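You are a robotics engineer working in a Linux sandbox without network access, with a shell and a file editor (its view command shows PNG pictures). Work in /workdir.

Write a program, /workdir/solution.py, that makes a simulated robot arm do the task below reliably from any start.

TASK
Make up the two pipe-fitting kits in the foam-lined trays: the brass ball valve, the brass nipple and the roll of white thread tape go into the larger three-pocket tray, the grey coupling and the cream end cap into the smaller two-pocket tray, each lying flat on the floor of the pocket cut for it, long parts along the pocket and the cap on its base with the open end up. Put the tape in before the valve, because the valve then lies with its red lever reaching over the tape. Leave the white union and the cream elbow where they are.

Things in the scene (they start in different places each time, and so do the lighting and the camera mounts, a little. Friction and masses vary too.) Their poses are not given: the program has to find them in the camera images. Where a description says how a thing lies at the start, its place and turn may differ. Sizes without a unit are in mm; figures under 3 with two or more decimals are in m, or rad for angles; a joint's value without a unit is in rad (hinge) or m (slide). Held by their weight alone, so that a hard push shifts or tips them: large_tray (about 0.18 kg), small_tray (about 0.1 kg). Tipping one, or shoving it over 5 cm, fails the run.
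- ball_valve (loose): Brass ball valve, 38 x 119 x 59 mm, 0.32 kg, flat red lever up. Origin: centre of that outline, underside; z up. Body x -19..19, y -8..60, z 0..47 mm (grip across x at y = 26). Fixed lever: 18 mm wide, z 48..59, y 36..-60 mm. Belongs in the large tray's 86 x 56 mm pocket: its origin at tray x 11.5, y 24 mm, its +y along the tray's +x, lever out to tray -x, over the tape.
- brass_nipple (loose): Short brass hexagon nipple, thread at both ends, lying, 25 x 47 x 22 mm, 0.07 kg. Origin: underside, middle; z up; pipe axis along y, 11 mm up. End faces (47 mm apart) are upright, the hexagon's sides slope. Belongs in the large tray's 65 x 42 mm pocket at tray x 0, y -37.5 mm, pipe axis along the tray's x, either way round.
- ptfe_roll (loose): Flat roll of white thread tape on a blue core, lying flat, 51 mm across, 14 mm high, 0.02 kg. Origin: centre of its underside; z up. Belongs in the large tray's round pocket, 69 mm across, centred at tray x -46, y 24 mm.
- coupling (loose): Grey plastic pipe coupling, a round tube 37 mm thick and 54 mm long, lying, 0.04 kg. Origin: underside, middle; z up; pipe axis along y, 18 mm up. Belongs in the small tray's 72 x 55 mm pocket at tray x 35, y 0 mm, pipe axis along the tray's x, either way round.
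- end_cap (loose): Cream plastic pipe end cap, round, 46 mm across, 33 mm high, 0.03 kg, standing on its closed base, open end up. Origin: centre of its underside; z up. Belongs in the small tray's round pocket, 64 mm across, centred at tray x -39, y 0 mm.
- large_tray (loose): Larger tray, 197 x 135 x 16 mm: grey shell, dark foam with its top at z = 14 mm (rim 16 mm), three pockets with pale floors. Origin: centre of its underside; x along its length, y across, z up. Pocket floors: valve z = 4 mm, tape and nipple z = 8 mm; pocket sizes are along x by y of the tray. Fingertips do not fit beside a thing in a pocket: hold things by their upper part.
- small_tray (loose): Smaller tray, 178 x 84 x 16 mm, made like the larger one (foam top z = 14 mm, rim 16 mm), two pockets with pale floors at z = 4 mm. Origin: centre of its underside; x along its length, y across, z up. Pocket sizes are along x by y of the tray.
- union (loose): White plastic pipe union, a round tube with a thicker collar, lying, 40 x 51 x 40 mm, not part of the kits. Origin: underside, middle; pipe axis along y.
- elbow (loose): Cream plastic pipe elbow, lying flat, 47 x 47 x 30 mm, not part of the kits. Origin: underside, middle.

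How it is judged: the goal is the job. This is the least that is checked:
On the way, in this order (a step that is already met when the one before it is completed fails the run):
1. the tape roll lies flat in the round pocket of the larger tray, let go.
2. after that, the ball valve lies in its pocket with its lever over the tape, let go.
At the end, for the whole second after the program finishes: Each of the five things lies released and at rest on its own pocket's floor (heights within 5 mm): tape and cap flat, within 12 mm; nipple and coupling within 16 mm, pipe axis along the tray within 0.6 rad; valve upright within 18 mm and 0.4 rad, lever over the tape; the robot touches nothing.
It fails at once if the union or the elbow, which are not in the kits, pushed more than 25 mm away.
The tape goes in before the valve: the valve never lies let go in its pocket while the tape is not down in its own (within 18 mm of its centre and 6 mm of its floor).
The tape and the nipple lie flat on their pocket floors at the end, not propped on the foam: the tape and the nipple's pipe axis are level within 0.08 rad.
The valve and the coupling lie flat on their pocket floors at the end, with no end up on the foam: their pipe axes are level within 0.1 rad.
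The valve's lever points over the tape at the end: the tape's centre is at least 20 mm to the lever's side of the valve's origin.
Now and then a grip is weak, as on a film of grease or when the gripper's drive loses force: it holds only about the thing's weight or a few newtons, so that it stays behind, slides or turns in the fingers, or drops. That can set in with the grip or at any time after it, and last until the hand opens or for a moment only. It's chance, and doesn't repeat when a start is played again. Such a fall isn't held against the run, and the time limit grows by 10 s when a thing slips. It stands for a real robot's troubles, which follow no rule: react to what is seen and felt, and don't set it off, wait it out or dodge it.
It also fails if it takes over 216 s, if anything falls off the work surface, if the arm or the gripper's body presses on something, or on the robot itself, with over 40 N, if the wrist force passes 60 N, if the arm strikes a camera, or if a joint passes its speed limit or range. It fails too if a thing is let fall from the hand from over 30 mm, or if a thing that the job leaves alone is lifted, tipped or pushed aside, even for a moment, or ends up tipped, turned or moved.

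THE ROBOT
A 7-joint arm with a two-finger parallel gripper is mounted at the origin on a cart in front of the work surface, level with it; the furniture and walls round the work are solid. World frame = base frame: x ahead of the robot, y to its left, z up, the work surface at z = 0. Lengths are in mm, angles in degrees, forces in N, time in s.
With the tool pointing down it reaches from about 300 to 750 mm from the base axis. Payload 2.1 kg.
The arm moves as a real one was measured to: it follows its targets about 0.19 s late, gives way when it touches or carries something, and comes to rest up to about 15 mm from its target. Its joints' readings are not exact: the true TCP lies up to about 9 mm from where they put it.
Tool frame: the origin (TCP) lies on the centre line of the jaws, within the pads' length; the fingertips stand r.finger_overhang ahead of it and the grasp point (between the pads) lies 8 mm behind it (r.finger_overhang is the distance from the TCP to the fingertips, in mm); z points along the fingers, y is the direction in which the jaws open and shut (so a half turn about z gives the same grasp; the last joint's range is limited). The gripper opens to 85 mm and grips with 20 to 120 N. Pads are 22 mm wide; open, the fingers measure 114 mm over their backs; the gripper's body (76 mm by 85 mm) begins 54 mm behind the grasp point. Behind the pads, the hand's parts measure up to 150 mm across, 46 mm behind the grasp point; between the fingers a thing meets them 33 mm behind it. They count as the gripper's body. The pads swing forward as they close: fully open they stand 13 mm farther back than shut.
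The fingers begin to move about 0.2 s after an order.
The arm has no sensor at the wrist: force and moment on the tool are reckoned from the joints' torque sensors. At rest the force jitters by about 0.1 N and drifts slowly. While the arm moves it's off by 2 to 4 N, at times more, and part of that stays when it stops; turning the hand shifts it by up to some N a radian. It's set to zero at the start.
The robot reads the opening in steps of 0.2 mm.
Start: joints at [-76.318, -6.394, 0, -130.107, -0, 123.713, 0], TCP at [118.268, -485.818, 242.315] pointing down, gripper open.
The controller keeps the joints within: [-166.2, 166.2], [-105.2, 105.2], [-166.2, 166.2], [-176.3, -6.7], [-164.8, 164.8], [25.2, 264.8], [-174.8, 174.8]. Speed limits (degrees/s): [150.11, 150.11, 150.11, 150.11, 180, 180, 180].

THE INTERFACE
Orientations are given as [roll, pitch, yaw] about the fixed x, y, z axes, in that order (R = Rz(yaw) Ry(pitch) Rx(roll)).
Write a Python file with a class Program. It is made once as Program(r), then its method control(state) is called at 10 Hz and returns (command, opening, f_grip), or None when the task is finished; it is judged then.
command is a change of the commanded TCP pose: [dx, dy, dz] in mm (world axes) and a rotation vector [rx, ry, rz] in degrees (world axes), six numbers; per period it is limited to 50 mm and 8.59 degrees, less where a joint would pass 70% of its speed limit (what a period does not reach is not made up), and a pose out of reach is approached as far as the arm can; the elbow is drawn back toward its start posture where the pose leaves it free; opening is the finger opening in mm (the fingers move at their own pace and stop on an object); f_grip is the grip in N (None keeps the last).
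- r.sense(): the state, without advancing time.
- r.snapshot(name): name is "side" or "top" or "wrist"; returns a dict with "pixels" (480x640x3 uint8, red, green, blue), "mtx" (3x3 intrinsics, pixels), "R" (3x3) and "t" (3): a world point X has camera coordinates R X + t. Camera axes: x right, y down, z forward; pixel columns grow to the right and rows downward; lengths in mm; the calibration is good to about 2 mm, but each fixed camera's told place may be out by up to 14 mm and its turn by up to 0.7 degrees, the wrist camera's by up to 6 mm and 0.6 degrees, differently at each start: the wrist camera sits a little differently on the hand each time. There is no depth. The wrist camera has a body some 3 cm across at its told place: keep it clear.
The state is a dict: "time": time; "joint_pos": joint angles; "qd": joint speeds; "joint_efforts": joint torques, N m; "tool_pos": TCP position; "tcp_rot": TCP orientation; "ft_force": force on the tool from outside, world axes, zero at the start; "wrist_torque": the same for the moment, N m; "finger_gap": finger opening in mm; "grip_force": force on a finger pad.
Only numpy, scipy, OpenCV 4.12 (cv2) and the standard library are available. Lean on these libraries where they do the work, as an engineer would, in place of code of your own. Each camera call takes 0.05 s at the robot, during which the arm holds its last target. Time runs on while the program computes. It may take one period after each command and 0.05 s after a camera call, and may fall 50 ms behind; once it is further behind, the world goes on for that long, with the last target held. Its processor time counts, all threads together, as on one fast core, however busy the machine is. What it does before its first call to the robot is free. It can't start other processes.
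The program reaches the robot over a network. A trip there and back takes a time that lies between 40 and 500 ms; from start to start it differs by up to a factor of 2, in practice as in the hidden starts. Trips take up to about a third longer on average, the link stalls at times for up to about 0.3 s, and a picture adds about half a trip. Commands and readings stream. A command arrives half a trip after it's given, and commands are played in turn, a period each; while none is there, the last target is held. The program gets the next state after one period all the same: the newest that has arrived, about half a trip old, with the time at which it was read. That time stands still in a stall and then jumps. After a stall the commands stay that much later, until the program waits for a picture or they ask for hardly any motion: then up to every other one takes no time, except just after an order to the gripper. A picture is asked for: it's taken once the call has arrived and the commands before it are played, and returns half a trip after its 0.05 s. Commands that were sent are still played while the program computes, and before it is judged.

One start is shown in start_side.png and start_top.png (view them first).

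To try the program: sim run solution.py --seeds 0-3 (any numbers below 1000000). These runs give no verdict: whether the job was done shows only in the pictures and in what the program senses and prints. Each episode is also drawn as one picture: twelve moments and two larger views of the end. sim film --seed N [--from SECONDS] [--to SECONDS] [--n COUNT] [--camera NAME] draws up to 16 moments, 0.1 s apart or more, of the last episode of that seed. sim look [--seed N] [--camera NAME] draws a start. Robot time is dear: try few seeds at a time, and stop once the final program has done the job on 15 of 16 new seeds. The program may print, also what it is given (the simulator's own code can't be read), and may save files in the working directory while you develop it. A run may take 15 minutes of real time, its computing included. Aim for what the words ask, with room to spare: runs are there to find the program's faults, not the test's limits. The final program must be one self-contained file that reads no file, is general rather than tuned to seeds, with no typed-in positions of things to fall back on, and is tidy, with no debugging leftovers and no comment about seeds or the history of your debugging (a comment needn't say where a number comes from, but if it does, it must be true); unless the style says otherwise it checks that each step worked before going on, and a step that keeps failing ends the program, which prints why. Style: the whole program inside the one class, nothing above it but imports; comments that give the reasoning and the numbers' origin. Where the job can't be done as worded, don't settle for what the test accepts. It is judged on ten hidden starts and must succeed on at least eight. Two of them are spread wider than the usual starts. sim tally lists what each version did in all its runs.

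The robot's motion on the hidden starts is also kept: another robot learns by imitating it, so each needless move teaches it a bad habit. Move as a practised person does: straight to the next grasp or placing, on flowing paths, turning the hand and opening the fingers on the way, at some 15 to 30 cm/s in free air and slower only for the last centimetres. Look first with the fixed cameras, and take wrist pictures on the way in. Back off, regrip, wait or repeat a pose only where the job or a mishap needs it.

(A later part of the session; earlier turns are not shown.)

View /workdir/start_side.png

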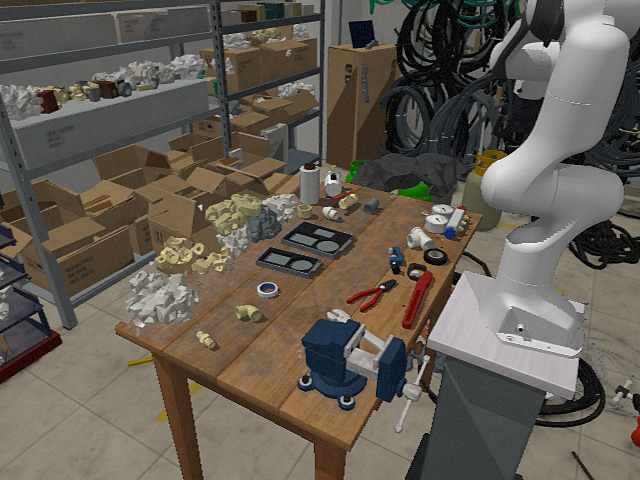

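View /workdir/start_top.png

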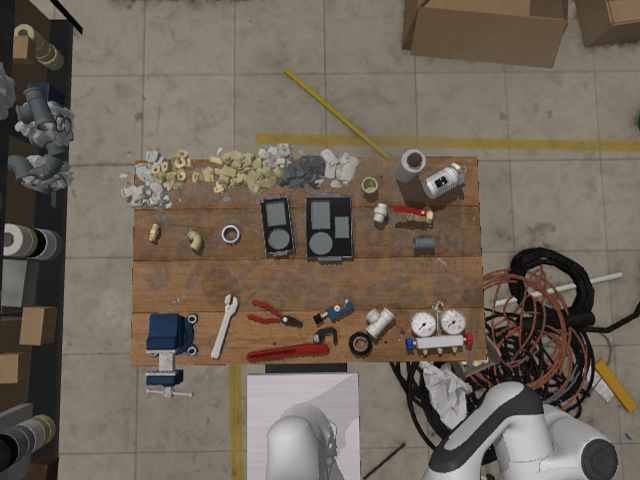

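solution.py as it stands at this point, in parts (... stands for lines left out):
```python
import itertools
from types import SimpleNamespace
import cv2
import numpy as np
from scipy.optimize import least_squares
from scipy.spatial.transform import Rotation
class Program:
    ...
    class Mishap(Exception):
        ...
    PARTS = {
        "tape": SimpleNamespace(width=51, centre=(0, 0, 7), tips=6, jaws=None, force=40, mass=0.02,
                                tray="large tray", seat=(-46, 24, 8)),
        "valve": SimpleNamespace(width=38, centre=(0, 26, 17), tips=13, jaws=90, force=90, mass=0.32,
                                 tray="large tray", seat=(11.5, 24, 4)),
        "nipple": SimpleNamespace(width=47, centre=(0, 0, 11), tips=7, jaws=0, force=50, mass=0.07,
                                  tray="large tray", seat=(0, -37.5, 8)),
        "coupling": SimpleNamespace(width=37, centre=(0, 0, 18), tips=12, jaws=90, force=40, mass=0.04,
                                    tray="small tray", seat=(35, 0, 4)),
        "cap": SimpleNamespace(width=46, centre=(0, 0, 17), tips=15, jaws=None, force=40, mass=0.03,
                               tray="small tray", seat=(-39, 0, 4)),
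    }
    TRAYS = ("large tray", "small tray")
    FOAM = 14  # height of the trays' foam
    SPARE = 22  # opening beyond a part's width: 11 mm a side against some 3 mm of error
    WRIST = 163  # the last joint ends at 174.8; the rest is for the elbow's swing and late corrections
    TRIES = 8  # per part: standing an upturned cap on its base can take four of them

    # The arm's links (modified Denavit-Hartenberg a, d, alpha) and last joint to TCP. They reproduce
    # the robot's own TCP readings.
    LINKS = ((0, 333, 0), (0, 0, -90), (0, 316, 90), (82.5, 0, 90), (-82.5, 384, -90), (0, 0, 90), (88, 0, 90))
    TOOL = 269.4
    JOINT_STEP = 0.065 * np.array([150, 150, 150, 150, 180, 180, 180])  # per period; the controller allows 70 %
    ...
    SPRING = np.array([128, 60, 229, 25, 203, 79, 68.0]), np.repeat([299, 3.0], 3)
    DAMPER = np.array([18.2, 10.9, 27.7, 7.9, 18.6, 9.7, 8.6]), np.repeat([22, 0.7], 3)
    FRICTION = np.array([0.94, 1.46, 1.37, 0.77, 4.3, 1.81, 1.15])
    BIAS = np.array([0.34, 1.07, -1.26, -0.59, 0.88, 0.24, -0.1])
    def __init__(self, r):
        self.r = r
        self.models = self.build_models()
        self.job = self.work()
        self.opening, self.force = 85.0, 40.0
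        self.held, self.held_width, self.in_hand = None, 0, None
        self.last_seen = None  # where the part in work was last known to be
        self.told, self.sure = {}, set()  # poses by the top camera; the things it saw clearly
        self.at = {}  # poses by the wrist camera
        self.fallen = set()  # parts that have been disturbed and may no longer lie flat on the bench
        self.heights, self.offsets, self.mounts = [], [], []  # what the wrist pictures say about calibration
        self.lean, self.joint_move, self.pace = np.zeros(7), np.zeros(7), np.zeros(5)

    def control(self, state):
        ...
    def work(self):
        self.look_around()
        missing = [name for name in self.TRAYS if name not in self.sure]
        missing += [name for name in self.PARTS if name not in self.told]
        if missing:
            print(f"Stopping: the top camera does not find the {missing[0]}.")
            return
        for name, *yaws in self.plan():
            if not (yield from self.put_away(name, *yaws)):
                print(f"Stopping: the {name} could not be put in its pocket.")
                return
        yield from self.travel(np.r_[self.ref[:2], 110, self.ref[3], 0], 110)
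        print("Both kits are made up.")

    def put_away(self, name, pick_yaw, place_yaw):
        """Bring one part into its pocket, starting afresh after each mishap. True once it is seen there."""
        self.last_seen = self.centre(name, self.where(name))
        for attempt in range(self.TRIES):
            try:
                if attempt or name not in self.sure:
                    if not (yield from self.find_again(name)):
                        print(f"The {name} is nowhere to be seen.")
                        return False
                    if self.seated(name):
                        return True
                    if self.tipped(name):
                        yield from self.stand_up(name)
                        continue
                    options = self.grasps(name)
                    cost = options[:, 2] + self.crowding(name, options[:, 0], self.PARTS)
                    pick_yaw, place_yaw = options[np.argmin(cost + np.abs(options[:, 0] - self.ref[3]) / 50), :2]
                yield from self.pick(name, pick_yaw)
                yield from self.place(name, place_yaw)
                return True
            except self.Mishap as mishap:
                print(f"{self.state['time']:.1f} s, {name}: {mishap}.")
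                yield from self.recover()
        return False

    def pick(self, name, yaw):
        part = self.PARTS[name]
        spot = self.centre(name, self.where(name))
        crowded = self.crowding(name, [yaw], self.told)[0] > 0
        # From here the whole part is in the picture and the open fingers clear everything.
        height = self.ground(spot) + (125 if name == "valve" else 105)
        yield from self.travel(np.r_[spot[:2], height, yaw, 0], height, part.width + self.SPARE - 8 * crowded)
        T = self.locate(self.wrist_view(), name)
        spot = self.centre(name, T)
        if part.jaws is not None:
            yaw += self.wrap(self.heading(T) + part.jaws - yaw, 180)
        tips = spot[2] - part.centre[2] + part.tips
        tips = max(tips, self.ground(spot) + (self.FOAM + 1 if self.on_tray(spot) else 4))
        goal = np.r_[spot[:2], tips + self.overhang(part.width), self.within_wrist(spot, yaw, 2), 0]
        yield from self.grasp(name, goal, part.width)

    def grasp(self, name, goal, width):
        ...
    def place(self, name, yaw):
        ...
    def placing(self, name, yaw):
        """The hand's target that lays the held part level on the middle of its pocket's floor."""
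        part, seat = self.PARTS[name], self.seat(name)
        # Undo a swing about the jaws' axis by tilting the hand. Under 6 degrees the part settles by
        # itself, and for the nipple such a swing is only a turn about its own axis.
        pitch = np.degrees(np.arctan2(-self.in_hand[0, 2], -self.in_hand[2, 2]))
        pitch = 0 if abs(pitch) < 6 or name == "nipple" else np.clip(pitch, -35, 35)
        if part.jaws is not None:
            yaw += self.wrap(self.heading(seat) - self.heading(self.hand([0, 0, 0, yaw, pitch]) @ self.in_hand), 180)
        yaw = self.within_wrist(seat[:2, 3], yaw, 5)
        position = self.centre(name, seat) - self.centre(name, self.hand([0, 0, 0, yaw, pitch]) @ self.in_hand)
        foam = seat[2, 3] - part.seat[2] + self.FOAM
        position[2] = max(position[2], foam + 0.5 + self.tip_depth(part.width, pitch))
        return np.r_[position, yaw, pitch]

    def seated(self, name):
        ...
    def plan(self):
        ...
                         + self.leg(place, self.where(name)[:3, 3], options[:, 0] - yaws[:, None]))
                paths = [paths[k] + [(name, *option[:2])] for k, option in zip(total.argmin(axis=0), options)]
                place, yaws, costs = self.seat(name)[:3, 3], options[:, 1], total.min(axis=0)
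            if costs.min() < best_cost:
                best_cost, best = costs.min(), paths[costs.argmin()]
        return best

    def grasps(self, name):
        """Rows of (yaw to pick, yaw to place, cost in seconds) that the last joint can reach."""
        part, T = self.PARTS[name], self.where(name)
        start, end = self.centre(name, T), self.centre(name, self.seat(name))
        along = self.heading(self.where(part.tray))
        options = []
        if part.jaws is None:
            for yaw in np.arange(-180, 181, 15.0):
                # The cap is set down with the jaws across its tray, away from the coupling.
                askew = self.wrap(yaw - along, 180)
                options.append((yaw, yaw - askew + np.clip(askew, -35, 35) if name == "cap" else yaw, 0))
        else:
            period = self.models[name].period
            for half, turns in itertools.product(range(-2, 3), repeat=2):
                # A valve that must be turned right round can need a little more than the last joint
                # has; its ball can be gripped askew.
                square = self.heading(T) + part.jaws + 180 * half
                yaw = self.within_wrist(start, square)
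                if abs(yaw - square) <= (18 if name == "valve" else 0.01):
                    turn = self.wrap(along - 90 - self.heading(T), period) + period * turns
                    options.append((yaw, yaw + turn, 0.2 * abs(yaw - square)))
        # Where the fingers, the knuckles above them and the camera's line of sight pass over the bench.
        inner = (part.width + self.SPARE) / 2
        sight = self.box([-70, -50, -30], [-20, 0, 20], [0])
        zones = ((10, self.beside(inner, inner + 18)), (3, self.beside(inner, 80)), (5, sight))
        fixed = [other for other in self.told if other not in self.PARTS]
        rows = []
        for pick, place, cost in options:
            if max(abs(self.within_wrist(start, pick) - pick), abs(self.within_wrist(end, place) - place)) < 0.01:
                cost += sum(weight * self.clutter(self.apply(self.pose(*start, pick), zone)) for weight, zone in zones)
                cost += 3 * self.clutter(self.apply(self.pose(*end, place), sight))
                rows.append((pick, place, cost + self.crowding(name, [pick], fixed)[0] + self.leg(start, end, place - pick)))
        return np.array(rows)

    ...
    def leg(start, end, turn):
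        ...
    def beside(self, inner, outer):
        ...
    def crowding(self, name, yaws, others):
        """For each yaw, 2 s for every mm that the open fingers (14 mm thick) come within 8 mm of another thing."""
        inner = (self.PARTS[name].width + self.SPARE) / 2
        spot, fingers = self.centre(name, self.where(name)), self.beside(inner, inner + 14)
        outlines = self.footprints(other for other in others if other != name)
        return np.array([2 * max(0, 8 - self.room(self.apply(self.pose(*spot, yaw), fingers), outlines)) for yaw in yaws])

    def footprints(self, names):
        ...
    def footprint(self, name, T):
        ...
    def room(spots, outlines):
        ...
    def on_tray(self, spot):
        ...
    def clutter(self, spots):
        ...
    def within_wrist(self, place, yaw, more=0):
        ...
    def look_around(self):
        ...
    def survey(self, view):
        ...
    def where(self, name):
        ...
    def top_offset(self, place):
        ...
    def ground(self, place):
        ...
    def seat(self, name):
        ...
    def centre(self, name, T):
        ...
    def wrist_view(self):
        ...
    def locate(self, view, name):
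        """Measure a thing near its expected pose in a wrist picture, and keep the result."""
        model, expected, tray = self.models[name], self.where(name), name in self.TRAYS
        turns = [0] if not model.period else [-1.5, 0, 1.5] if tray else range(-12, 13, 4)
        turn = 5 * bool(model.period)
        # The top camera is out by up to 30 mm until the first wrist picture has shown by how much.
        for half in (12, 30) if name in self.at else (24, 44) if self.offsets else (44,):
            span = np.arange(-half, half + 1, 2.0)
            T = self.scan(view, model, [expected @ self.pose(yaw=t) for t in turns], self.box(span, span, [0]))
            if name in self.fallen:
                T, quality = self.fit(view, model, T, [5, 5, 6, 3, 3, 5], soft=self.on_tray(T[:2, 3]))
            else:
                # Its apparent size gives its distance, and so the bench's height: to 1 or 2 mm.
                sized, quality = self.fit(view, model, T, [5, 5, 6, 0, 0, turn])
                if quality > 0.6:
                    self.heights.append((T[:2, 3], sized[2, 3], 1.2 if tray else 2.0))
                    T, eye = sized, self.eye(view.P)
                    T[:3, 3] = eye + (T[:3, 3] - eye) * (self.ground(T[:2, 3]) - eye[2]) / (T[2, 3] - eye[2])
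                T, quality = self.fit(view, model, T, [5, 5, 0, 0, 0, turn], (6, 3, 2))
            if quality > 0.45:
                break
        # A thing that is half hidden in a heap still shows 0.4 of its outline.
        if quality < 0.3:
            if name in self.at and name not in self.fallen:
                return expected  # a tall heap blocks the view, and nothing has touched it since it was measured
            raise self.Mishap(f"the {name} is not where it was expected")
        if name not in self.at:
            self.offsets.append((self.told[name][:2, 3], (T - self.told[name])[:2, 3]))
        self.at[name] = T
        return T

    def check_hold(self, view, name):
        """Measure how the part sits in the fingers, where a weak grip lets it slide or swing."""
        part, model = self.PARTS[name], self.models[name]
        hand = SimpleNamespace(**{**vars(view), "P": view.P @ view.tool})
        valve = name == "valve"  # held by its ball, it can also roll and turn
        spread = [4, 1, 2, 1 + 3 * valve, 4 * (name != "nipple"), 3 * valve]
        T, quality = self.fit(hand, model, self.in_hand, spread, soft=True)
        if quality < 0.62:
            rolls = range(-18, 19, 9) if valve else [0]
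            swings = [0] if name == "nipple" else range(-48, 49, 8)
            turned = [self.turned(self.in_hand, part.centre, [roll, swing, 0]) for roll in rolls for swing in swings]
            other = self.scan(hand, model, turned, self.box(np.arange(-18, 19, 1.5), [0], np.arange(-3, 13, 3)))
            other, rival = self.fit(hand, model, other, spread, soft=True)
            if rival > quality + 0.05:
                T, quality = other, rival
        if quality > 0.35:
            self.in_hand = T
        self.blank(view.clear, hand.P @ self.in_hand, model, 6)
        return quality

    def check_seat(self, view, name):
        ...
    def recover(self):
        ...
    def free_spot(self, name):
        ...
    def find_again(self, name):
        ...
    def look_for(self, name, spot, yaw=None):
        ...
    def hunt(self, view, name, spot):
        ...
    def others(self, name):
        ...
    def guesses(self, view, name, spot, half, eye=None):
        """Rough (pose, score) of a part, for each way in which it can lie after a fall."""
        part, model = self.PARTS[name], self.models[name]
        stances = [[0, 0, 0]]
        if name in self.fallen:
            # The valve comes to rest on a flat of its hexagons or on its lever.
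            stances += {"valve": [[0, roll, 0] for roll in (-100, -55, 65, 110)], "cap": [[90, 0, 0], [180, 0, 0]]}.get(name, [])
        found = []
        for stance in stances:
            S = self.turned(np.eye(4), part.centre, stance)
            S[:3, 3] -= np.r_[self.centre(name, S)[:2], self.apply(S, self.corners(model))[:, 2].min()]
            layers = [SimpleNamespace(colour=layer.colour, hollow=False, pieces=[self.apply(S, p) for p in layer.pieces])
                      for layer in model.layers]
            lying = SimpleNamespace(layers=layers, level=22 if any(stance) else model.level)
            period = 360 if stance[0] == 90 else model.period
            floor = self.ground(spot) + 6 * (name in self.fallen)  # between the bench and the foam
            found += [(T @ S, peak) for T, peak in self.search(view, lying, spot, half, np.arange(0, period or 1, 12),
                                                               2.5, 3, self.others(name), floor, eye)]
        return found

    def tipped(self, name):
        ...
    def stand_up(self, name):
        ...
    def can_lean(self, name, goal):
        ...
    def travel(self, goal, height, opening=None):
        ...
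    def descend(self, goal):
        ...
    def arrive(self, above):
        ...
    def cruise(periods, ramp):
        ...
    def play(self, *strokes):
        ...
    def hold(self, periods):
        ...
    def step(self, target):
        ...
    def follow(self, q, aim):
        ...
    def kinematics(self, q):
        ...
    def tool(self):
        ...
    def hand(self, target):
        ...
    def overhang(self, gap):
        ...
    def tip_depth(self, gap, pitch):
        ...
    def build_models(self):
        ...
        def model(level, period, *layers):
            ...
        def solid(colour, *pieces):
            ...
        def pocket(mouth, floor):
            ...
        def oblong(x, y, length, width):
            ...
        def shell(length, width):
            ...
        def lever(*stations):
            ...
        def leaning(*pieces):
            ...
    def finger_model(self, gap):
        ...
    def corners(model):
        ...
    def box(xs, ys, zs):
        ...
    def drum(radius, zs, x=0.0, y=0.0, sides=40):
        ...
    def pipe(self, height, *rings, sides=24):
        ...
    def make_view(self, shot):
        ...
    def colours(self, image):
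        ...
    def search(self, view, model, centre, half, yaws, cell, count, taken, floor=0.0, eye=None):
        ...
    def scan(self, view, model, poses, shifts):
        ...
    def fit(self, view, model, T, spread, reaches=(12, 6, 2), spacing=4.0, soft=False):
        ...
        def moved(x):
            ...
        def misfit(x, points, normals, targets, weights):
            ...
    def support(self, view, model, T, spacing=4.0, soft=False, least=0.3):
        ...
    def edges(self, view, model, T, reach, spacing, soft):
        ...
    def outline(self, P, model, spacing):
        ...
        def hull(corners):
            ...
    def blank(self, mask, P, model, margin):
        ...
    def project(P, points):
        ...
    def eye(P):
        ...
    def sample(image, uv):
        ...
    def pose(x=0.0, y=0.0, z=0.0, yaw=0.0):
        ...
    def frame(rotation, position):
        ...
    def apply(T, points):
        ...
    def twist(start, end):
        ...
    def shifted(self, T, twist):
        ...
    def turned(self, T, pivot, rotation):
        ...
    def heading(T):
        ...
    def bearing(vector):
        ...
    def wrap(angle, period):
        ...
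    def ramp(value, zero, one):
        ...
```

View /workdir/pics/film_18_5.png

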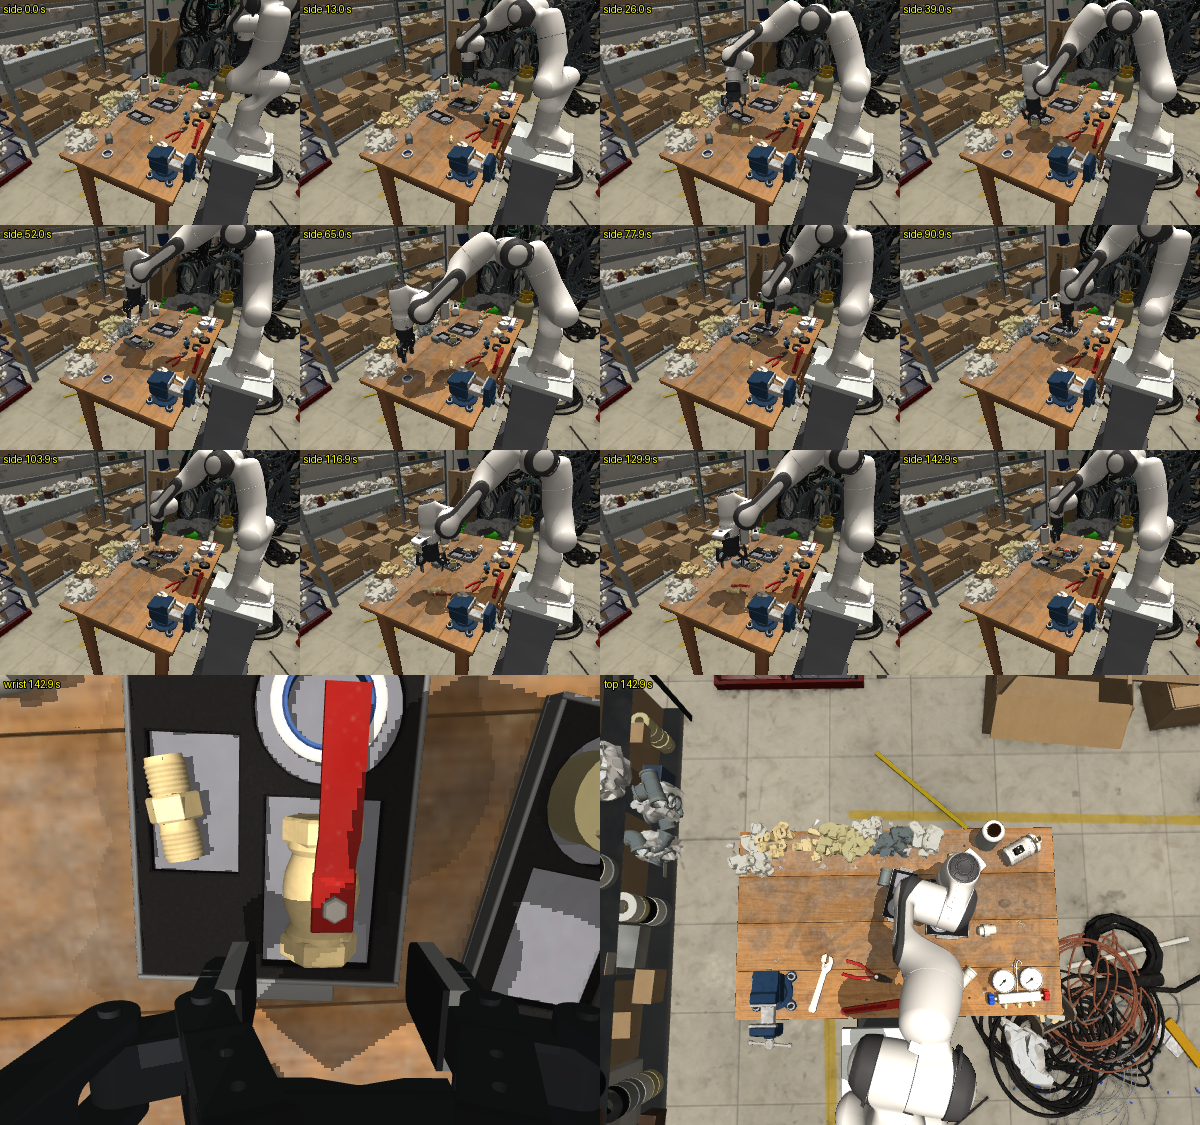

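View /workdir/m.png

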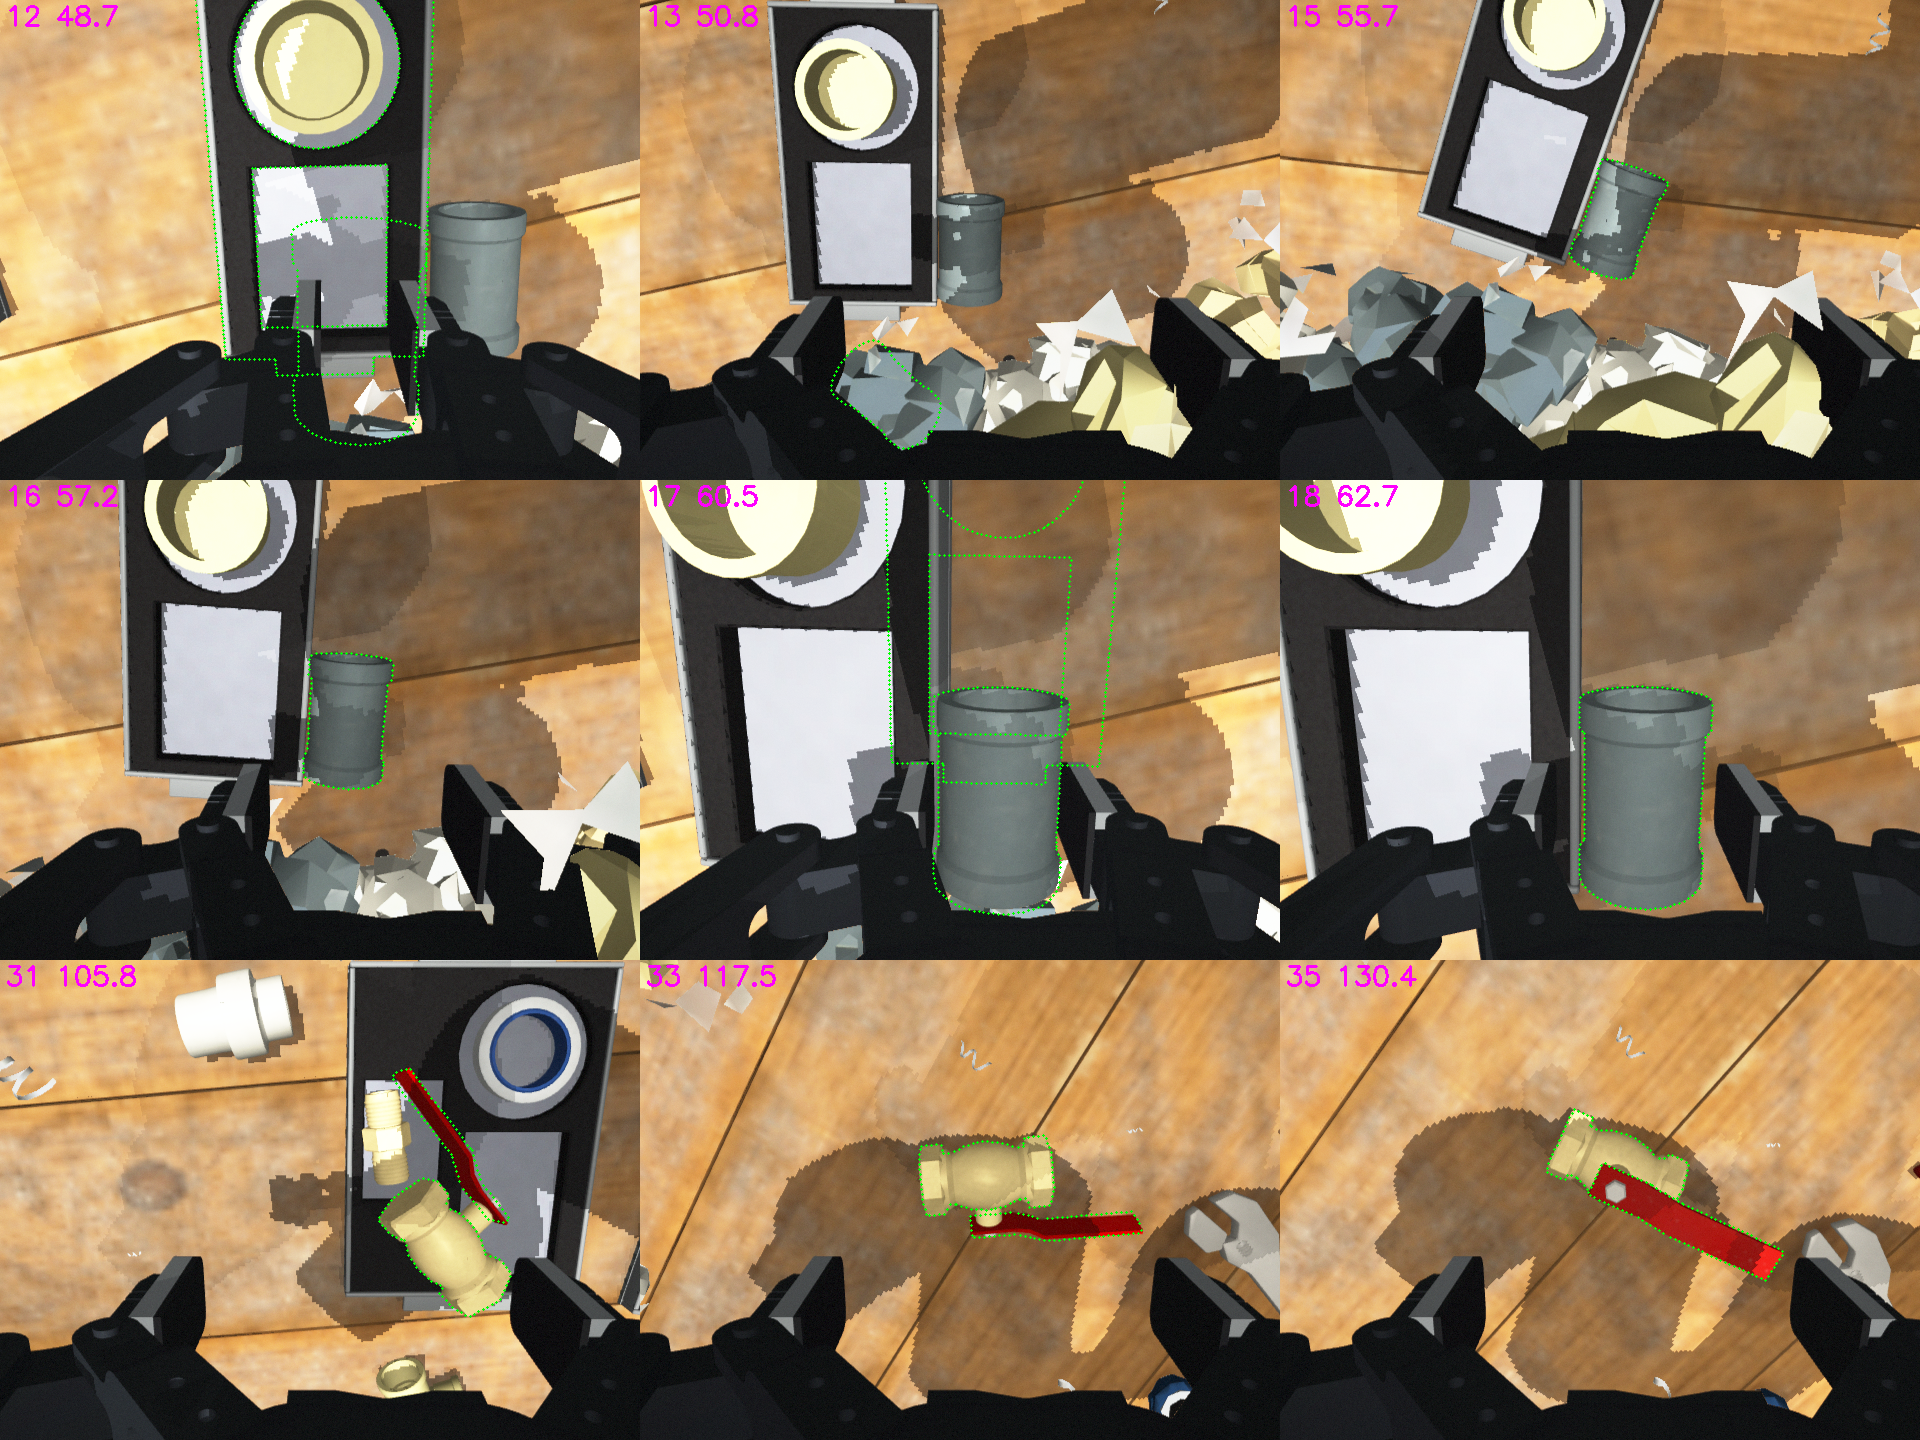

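```bash
cd /workdir && cat > e.py <<'E'
exec(open('ed.py').read())
s=s.replace('self.PARTS','self.parts')
sub('''    TRAYS = ("large tray", "small tray")
''','''    # The second-best grips, for a part that has rolled up against something.
    CROSSWISE = {"coupling": dict(width=54, jaws=0), "nipple": dict(width=22, jaws=90)}
    TRAYS = ("large tray", "small tray")
''')
sub('''        self.models = self.build_models()
''','''        self.parts = dict(self.PARTS)  # each with the grip that is in use
        self.models = self.build_models()
''')
rep('''                    options = self.grasps(name)
                    cost =''','''                yield from self.pick(name, pick_yaw)''','''                    pick_yaw, place_yaw = self.replan(name)
''')
sub('''    def grasps(self, name):
''','''    def replan(self, name):
        """Choose the grip for a part that was found anew. Gives the yaws to pick and to place."""
        usual, choices = self.PARTS[name], []
        for charge, change in ((0, {}), (15, self.CROSSWISE.get(name, {}))):
            self.parts[name] = grip = SimpleNamespace(**{**vars(usual), **change})
            picks, places, costs = self.grasps(name).T
            costs = charge + costs + self.crowding(name, picks, self.parts) + np.abs(picks - self.ref[3]) / 50
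            choices += [(cost, grip, pick, place) for cost, pick, place in zip(costs, picks, places)]
        _, self.parts[name], pick, place = min(choices, key=lambda choice: choice[0])
        return pick, place

    def grasps(self, name):
''')
sub('''        outlines = self.footprints(other for other in others if other != name)
        return np.array([2 * max''','''        outlines = self.footprints(other for other in others if other != name)
        outlines = [outline for outline in outlines if self.room([spot], [outline]) > 0]  # not what it lies on
        return np.array([2 * max''')
sub('''        tips = max(tips, self.ground(spot) + (self.FOAM + 1 if self.on_tray(spot) else 4))
''','''        # Fingers that shut across a tray must pass over its rim (16 mm), or they take the tray along.
        swept = self.apply(self.pose(*spot, yaw), self.beside(0, self.opening / 2 + 7))
        over_tray = self.room(swept, self.footprints(self.TRAYS)) < -2
        tips = max(tips, self.ground(spot) + (17 if over_tray else 4))
''')
sub('''        turns = [0] if not model.period else [-1.5, 0, 1.5] if tray else range(-12, 13, 4)
''','')
sub('''        for half in (12, 30) if name in self.at else (24, 44) if self.offsets else (44,):
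            span = np.arange(-half, half + 1, 2.0)
''','''        for again, half in enumerate((12, 44) if name in self.at else (24, 44) if self.offsets else (44,)):
            span = np.arange(-half, half + 1, 2.0)
            turns = [0] if not model.period else [-1.5, 0, 1.5] if tray and not again else range(-12, 13, 4)
''')
sub('''            if name in self.at and name not in self.fallen:
''','''            if name in self.at and name not in self.fallen and not tray:
''')
sub('''        pitch = 0 if abs(pitch) < 6 or name == "nipple" else''','''        pitch = 0 if abs(pitch) < 6 or part.jaws == 0 else''')
sub('''itself, and for the nipple such a swing is only a turn about its own axis.''','''itself, and for a part held by its end faces such a swing is only a turn about its own axis.''')
sub('''4 * (name != "nipple"), 3''','''4 * (part.jaws != 0), 3''')
sub('''swings = [0] if name == "nipple" else''','''swings = [0] if part.jaws == 0 else''')
sub('''2.5, 3, self.others(name), floor, eye)]''','''2.5, 3 if len(stances) > 1 else 6, self.others(name), floor, eye)]''')
save()
E
python3 e.py; sed -n '/def placing/,/def seated/p;/def check_seat/,/mishaps/p' solution.py
cat > t_h.py <<'E'
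import pickle,numpy as np,time
from solution import Program
np.set_printoptions(precision=1,suppress=True,linewidth=220)
p=Program(type('R',(),dict(finger_overhang=11)));d=pickle.load(open('d/run2218400.pkl','rb'))
p.told,p.sure,p.offsets,p.heights=d['told'],d['sure'],d['offsets'],d['heights']
for w,n,j,P,T,q,T0 in d['notes']:
    if j<13 and w!='hold': p.at[n]=T
    if j==13: PP,spot=P,T0[:2,3]
p.fallen={'coupling'}
v=p.make_view(d['shots'][13][1]);v.P=PP
for T,s in p.guesses(v,'coupling',spot,(120,120),p.eye(PP)): print(T[:3,3],s)
t=time.time();print(p.hunt(v,'coupling',spot),time.time()-t)
for st,sent,ref,q,lean,op,held in d['log']:
    if 58<st['time']<61.5: print('%.1f'%st['time'],ref,st['finger_gap'],st['grip_force'])
E
python3 t_h.py
```

```text
    def placing(self, name, yaw):
        """The hand's target that lays the held part level on the middle of its pocket's floor."""
        part, seat = self.parts[name], self.seat(name)
        # Undo a swing about the jaws' axis by tilting the hand. Under 6 degrees the part settles by
        # itself, and for a part held by its end faces such a swing is only a turn about its own axis.
        pitch = np.degrees(np.arctan2(-self.in_hand[0, 2], -self.in_hand[2, 2]))
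        pitch = 0 if abs(pitch) < 6 or part.jaws == 0 else np.clip(pitch, -35, 35)
        if part.jaws is not None:
            yaw += self.wrap(self.heading(seat) - self.heading(self.hand([0, 0, 0, yaw, pitch]) @ self.in_hand), 180)
        yaw = self.within_wrist(seat[:2, 3], yaw, 5)
        position = self.centre(name, seat) - self.centre(name, self.hand([0, 0, 0, yaw, pitch]) @ self.in_hand)
        foam = seat[2, 3] - part.seat[2] + self.FOAM
        position[2] = max(position[2], foam + 0.5 + self.tip_depth(part.width, pitch))
        return np.r_[position, yaw, pitch]

    def seated(self, name):
    def check_seat(self, view, name):
        """See the part lie in its pocket: where the hand left it, or where it has settled since."""
        left = view.tool @ self.in_hand
        settled = self.pose(*left[:2, 3], self.seat(name)[2, 3], self.heading(left))
        for start in (left, settled):
            self.at[name], quality = self.fit(view, self.models[name], start, [4, 4, 2, 2, 2, 3], soft=True)
            if quality > 0.35 and self.seated(name):
                return quality
        self.fallen.add(name)
        raise self.Mishap("it is not seen lying in its pocket")

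    # ---------------------------------------------------------------- mishaps
[644.1  62.5   4.3] 0.7430554628372192
[724.1  -2.5   4.3] 0.5206794142723083
[631.6   5.    4.3] 0.4356541931629181
[604.1  12.5   4.3] 0.4095856547355652
[709.1 115.    4.3] 0.40518298745155334
[726.6  37.5   4.3] 0.4026409685611725
(np.float64(0.3614211918738408), array([[ -0.3,  -0.9,   0.3, 717.1],
       [  0.9,  -0.2,   0.2,  -6.1],
       [ -0.1,   0.4,   0.9,   5.5],
       [  0. ,   0. ,   0. ,   1. ]])) 0.7429904937744141
58.0 [643.3  63.6  22.6 -12.6   0. ] 50.922 0.0
58.1 [643.3  63.6  22.  -12.6   0. ] 50.922 0.0
58.2 [643.3  63.6  22.  -12.6   0. ] 50.922 0.0
58.3 [643.3  63.6  22.  -12.6   0. ] 50.922 0.0
58.4 [643.3  63.6  22.  -12.6   0. ] 50.922 0.0
58.5 [643.3  63.6  22.  -12.6   0. ] 50.922 0.0
58.6 [643.3  63.6  22.  -12.6   0. ] 50.922 0.0
58.7 [643.3  63.6  22.  -12.6   0. ] 50.922 0.0
58.8 [643.3  63.6  22.  -12.6   0. ] 50.922 0.0
58.9 [643.3  63.6  22.  -12.6   0. ] 50.922 0.0
59.0 [643.3  63.6  24.2 -12.6   0. ] 50.922 0.0
59.1 [643.3  63.6  34.  -12.6   0. ] 40.364999999999995 0.00030630371838924475
59.2 [643.3  63.6  49.7 -12.6   0. ] 36.638999999999996 40.431575970724225
59.3 [642.7  62.2  65.4 -12.6   0. ] 36.638999999999996 40.42570207268
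59.4 [639.7  55.2  75.2 -12.7   0. ] 36.638999999999996 40.42180169373751
59.5 [634.5  43.   77.4 -12.8   0. ] 36.638999999999996 40.37344601936638
59.6 [628.4  28.8  77.4 -12.9   0. ] 36.432 40.0407390575856
59.7 [623.2  16.7  77.4 -13.    0. ] 36.432 41.55840989202261
59.8 [620.3   9.7  77.4 -13.1   0. ] 36.432 44.978065537288785
59.9 [619.6   8.2  77.4 -13.1   0. ] 36.432 44.09738634712994
60.0 [619.9   8.1  75.7 -13.1   0. ] 36.432 44.559508468955755
60.8 [621.1   7.7  69.9 -13.2   0. ] 36.432 44.59479128010571
60.9 [622.2   7.4  61.2 -13.2   0. ] 36.432 44.59374189376831
61.0 [622.5   7.3  51.  -13.2   0. ] 36.432 44.59638029336929
61.1 [622.5   7.3  40.9 -13.2   0. ] 36.432 44.59490460343659
61.2 [622.5   7.3  32.4 -13.2   0. ] 36.432 44.598196148872375
61.3 [622.5   7.3  26.4 -13.2   0. ] 36.432 44.52475908212364
61.4 [622.5   7.3  23.4 -13.2   0. ] 36.432 44.5209158398211
```

```bash
cd /workdir && cat >> t_h.py <<'E'
print('---')
of=p.fit
def f(view,model,T,*a,**k):
    r=of(view,model,T,*a,**k);print(T[:3,3],'%.0f'%p.heading(T),'->',r[0][:3,3],r[0][:3,2],'%.2f'%r[1],'%.2f'%p.support(view,model,r[0],least=.7));return r
p.fit=f
p.hunt(v,'coupling',spot)
import cv2
cv2.imwrite('m.png',np.hstack([v.colour['grey']*255,v.image.mean(2)]))
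E
python3 t_h.py | sed -n '/---/,$p'
```

View /workdir/m.png

```text
---
[644.1  64.5  -0.7] 76 -> [634.3  64.6  25.8] [-0.1 -0.1  1. ] 0.51 0.51
[722.1  -0.5   4.3] 120 -> [717.1  -6.1   5.5] [0.3 0.2 0.9] 0.36 0.36
[633.6   3.   -0.7] 168 -> [629.2   8.4  38.3] [-0.4  0.1  0.9] 0.41 0.36
[604.1  18.5  -0.7] 168 -> [600.7  25.8  32.1] [0.1 0.1 1. ] 0.43 0.32
[713.1 115.    9.3] 20 -> [707.5 116.9  17.6] [-0.  -0.1  1. ] 0.17 0.17
[732.6  41.5   9.3] 100 -> [716.9  44.1  23.6] [ 0.5 -0.1  0.9] 0.16 0.16
[644.1  65.   -1.7] 72 -> [634.   63.3  26. ] [-0.  0.  1.] 0.52 0.52
[ WARN:0@2.002] global loadsave.cpp:1063 imwrite_ Unsupported depth image for selected encoder is fallbacked to CV_8U.
```

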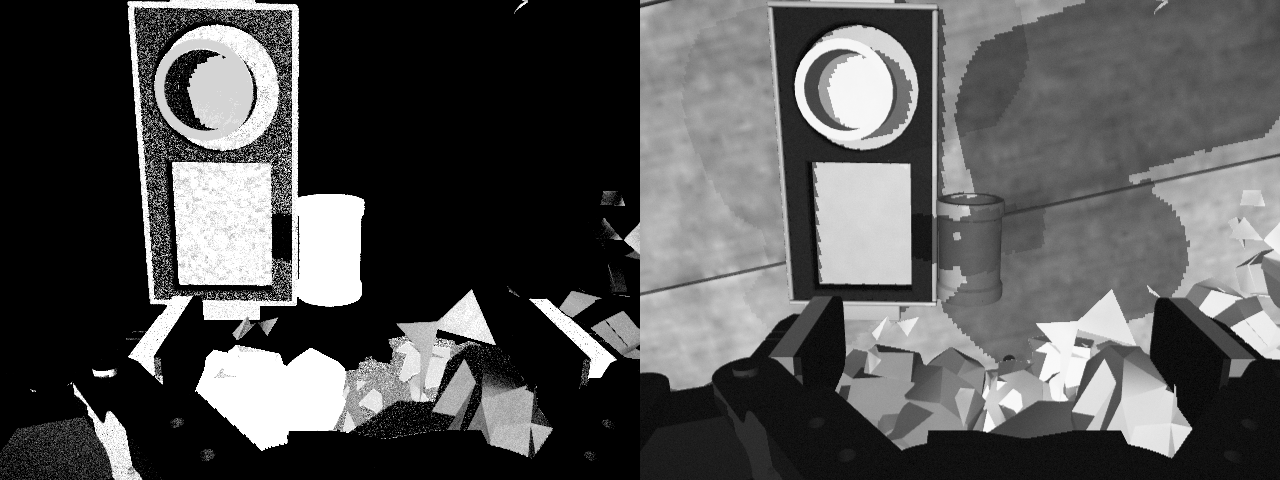

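```bash
cd /workdir && cat > t_h.py <<'E'
import pickle,numpy as np,time,glob,os
from solution import Program
np.set_printoptions(precision=1,suppress=True,linewidth=220)
for f in sorted(glob.glob('d/run*.pkl'),key=os.path.getmtime)[-8:]:
  p=Program(type('R',(),dict(finger_overhang=11)));d=pickle.load(open(f,'rb'))
  p.told,p.sure,p.offsets,p.heights=d['told'],d['sure'],d['offsets'],d['heights']
  of=p.fit
  for w,n,j,P,T,q,T0 in d['notes']:
    if w=='hunt':
        p.fallen={n} if n in p.at else set()
        v=p.make_view(d['shots'][j][1]);v.P=P;st=d['shots'][j][2];p.state=st
        p.blank(v.clear,P@p.tool(),p.finger_model(st['finger_gap']),4)
        print(f[-11:],j,n,end=' ')
        for R in ((12,6,2),(6,4,2),(4,3,2)):
            p.fit=lambda view,model,T,sp,*a,**k: of(view,model,T,sp,R,**k) if sp[0]==6 else of(view,model,T,sp,*a,**k)
            b=p.hunt(v,n,T0[:2,3]);print('| %.2f'%b[0],p.centre(n,b[1]) if b[0] else None,'%.1f'%b[1][2,2] if b[0] else '',end=' ')
        print()
    if w!='hold' and q>.4: p.at[n]=T
E
python3 t_h.py
```

```text
Traceback (most recent call last):
  File "/workdir/t_h.py", line 6, in <module>
    p.told,p.sure,p.offsets,p.heights=d['told'],d['sure'],d['offsets'],d['heights']
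                                      ~^^^^^^^^
KeyError: 'told'
```

```bash
cd /workdir && sed -i "s/^  p.told,p.sure/  if 'told' not in d: continue\n  p.told,p.sure/" t_h.py && python3 t_h.py
```

```text
2210106.pkl 9 cap | 0.15 [629.1   2.4  15.2] 1.0 | 0.15 [628.8   2.7  15.2] 1.0 | 0.15 [628.8   2.6  15.2] 1.0 
2210106.pkl 10 cap | 0.00 None  | 0.00 None  | 0.00 None  
2210106.pkl 11 cap | 0.13 [758.1  71.9  15.3] 1.0 | 0.13 [720.2 127.5  15.3] 1.0 | 0.12 [720.7 126.5  15.3] 1.0 
2210106.pkl 12 cap | 0.49 [684.1 216.6  15.1] 1.0 | 0.50 [684.  216.6  15.1] 1.0 | 0.50 [684.1 216.6  15.1] 1.0 
2210285.pkl 6 tape | 0.98 [428.6 336.7   4.8] 1.0 | 0.98 [428.6 336.7   4.8] 1.0 | 0.98 [428.6 336.7   4.8] 1.0 
2210804.pkl 3 cap | 0.15 [729.2  66.9  15.5] 1.0 | 0.13 [730.   68.1  15.5] 1.0 | 0.14 [728.6  66.9  15.5] 1.0 
2210804.pkl 4 cap | 0.23 [ 670.  -148.    15.5] 1.0 | 0.21 [ 670.2 -147.5   15.5] 1.0 | 0.23 [ 670.1 -148.    15.5] 1.0 
2210804.pkl 15 nipple | 0.03 [ 640.4 -153.2    9.3] 1.0 | 0.04 [ 640.4 -154.7    9.3] 1.0 | 0.04 [ 640.8 -153.4    9.3] 1.0 
2210804.pkl 16 nipple | 0.00 [ 708.  -287.1    9.3] 1.0 | 0.00 [ 708.  -287.1    9.3] 1.0 | 0.00 [ 708.  -287.1    9.3] 1.0 
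2210804.pkl 17 nipple | 0.35 [755.2 100.4   9.5] 1.0 | 0.35 [755.4  99.9   9.5] 1.0 | 0.35 [755.3 100.    9.5] 1.0 
2210804.pkl 19 nipple | 0.25 [624.8 -11.1   5.6] 0.9 | 0.22 [624.8  94.   24.8] 1.0 | 0.24 [623.4  93.1  18.6] 1.0 
2210804.pkl 21 nipple | 0.77 [693.5 162.6  10.9] 1.0 | 0.77 [692.8 162.6  12.7] 1.0 | 0.77 [693.6 162.6  10.7] 1.0 
2210804.pkl 23 nipple | 0.22 [665.4 202.6   7.3] 0.9 | 0.25 [665.8 202.4   7. ] 0.9 | 0.27 [662.5 210.7  21. ] 0.9 
2210804.pkl 24 nipple | 0.26 [706.4 215.2   8.5] 0.9 | 0.18 [565.6 386.8   7.6] 0.7 | 0.25 [566.5 385.    8.8] 1.0 
2210804.pkl 25 nipple | 0.80 [692.1 162.1  14.9] 1.0 | 0.79 [692.4 162.1  14. ] 1.0 | 0.78 [692.6 162.1  13.4] 1.0 
2210804.pkl 27 nipple | 0.27 [665.1 220.8  19.2] 0.9 | 0.28 [670.2 274.   16.8] 0.9 | 0.26 [665.8 222.7  18.9] 0.9 
2210804.pkl 29 nipple | 0.75 [692.8 162.1  12.9] 1.0 | 0.75 [692.7 162.1  13.2] 1.0 | 0.77 [693.1 162.1  12.1] 1.0 
2210804.pkl 31 nipple | 0.27 [671.2 270.1  23.2] 0.9 | 0.28 [670.  276.8  13.3] 0.9 | 0.30 [670.  279.3  11.3] 0.9 
2210804.pkl 33 nipple | 0.77 [692.7 162.2  13. ] 1.0 | 0.77 [692.7 162.2  13.2] 1.0 | 0.76 [693.9 161.9  11.5] 1.0 
2210804.pkl 35 nipple | 0.31 [671.6 280.   23. ] 1.0 | 0.31 [671.3 283.4  19.2] 1.0 | 0.32 [671.5 282.1  20.6] 1.0 
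2210804.pkl 36 nipple | 0.20 [705.5 217.3  12.1] 1.0 | 0.24 [566.6 385.7   4.7] 0.8 | 0.24 [566.6 384.8   7.9] 1.0 
2210804.pkl 37 nipple | 0.78 [692.9 162.6  11.7] 1.0 | 0.78 [692.9 162.6  11.9] 1.0 | 0.78 [692.5 162.5  13. ] 1.0 
2213084.pkl 3 cap | 0.75 [ 509.1 -229.1   26.8] -1.0 | 0.71 [ 509.1 -229.3   26.6] -1.0 | 0.77 [ 509.  -228.8   26.7] -1.0 
2213084.pkl 5 cap | 0.84 [422.4 358.6  14.1] -1.0 | 0.85 [422.4 358.7  14.3] -1.0 | 0.85 [422.4 358.7  14.2] -1.0 
2213084.pkl 7 cap | 0.81 [417.1 352.5  20. ] 0.1 | 0.80 [417.3 352.5  20.1] 0.1 | 0.78 [417.  352.9  21.6] 0.1 
2213084.pkl 9 cap | 0.85 [422.1 364.9  13.8] -1.0 | 0.85 [422.1 364.6  15.1] -1.0 | 0.84 [422.  364.6  15.1] -1.0 
2213084.pkl 11 cap | 0.28 [404.5 328.6  13.7] 1.0 | 0.48 [405.2 326.3  16. ] 1.0 | 0.47 [404.9 326.9  15.7] 1.0 
2213084.pkl 13 cap | 1.05 [404.1 328.4  14.6] 1.0 | 1.02 [404.2 328.6  14.8] 1.0 | 1.02 [404.2 328.7  14.7] 1.0 
2213084.pkl 15 cap | 0.80 [404.5 326.4  20.9] 0.1 | 0.79 [404.5 326.3  21. ] 0.1 | 0.83 [404.5 326.4  20.6] 0.1 
2213245.pkl 4 cap | 1.00 [ 424.8 -112.2   16.1] 1.0 | 1.00 [ 424.8 -112.1   16. ] 1.0 | 0.99 [ 424.8 -112.1   16.1] 1.0 
2213245.pkl 10 tape | 0.80 [495.9 121.3  10.9] 1.0 | 0.80 [496.  121.3  10.9] 1.0 | 0.81 [495.9 121.4  11.1] 1.0 
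2213245.pkl 15 coupling | 0.89 [461.2 204.9  18.5] 1.0 | 0.88 [461.2 205.   18.5] 1.0 | 0.87 [461.1 204.7  18.5] 1.0 
2213245.pkl 21 nipple | 0.87 [532.9  66.7  16.5] 1.0 | 0.86 [533.1  66.7  17.5] 1.0 | 0.87 [533.   66.7  17.2] 1.0 
2213245.pkl 23 valve | 0.83 [ 583.5 -144.4   15.7] 1.0 | 0.83 [ 583.5 -144.4   15.7] 1.0 | 0.83 [ 583.5 -144.4   15.7] 1.0 
2218400.pkl 3 cap | 0.75 [ 504.8 -229.5   26.4] -1.0 | 0.73 [ 504.7 -229.    27.4] -1.0 | 0.74 [ 504.9 -229.5   26.6] -1.0 
2218400.pkl 5 cap | 0.83 [543.1 151.8  18.6] 0.1 | 0.82 [543.1 151.7  18.4] 0.1 | 0.83 [542.9 152.   20.1] 0.1 
2218400.pkl 7 cap | 1.08 [541.8 155.   15.6] 1.0 | 1.07 [541.7 155.   15.6] 1.0 | 1.07 [541.7 155.   15.6] 1.0 
2218400.pkl 13 coupling | 0.32 [725.   -1.7  18.2] 0.9 | 0.71 [644.1  63.3  18.2] 1.0 | 0.73 [644.3  63.3  17.5] 1.0 
2218400.pkl 15 coupling | 0.85 [644.1  63.1  17.6] 1.0 | 0.87 [644.3  63.1  17. ] 1.0 | 0.87 [644.2  63.2  17.3] 1.0 
2218400.pkl 20 tape | 0.96 [534.  162.9   4. ] 1.0 | 0.96 [534.  162.9   4.1] 1.0 | 0.96 [534.  162.9   4.1] 1.0 
2218400.pkl 25 nipple | 0.88 [437.1 -38.5   4.6] 1.0 | 0.88 [437.1 -38.6   4.7] 1.0 | 0.88 [437.1 -38.6   4.8] 1.0 
2218400.pkl 31 valve | 0.60 [ 569.7 -212.2   28.8] -0.2 | 0.60 [ 569.8 -212.2   28.8] -0.2 | 0.60 [ 569.8 -212.2   28.6] -0.2 
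2218400.pkl 33 valve | 0.65 [500.7 239.7  17.2] -0.2 | 0.65 [500.7 239.7  17.2] -0.2 | 0.65 [500.7 239.6  17.4] -0.2 
2218400.pkl 35 valve | 0.87 [500.7 242.7  15.2] 1.0 | 0.87 [500.7 242.7  15.2] 1.0 | 0.87 [500.7 242.7  15.2] 1.0
```

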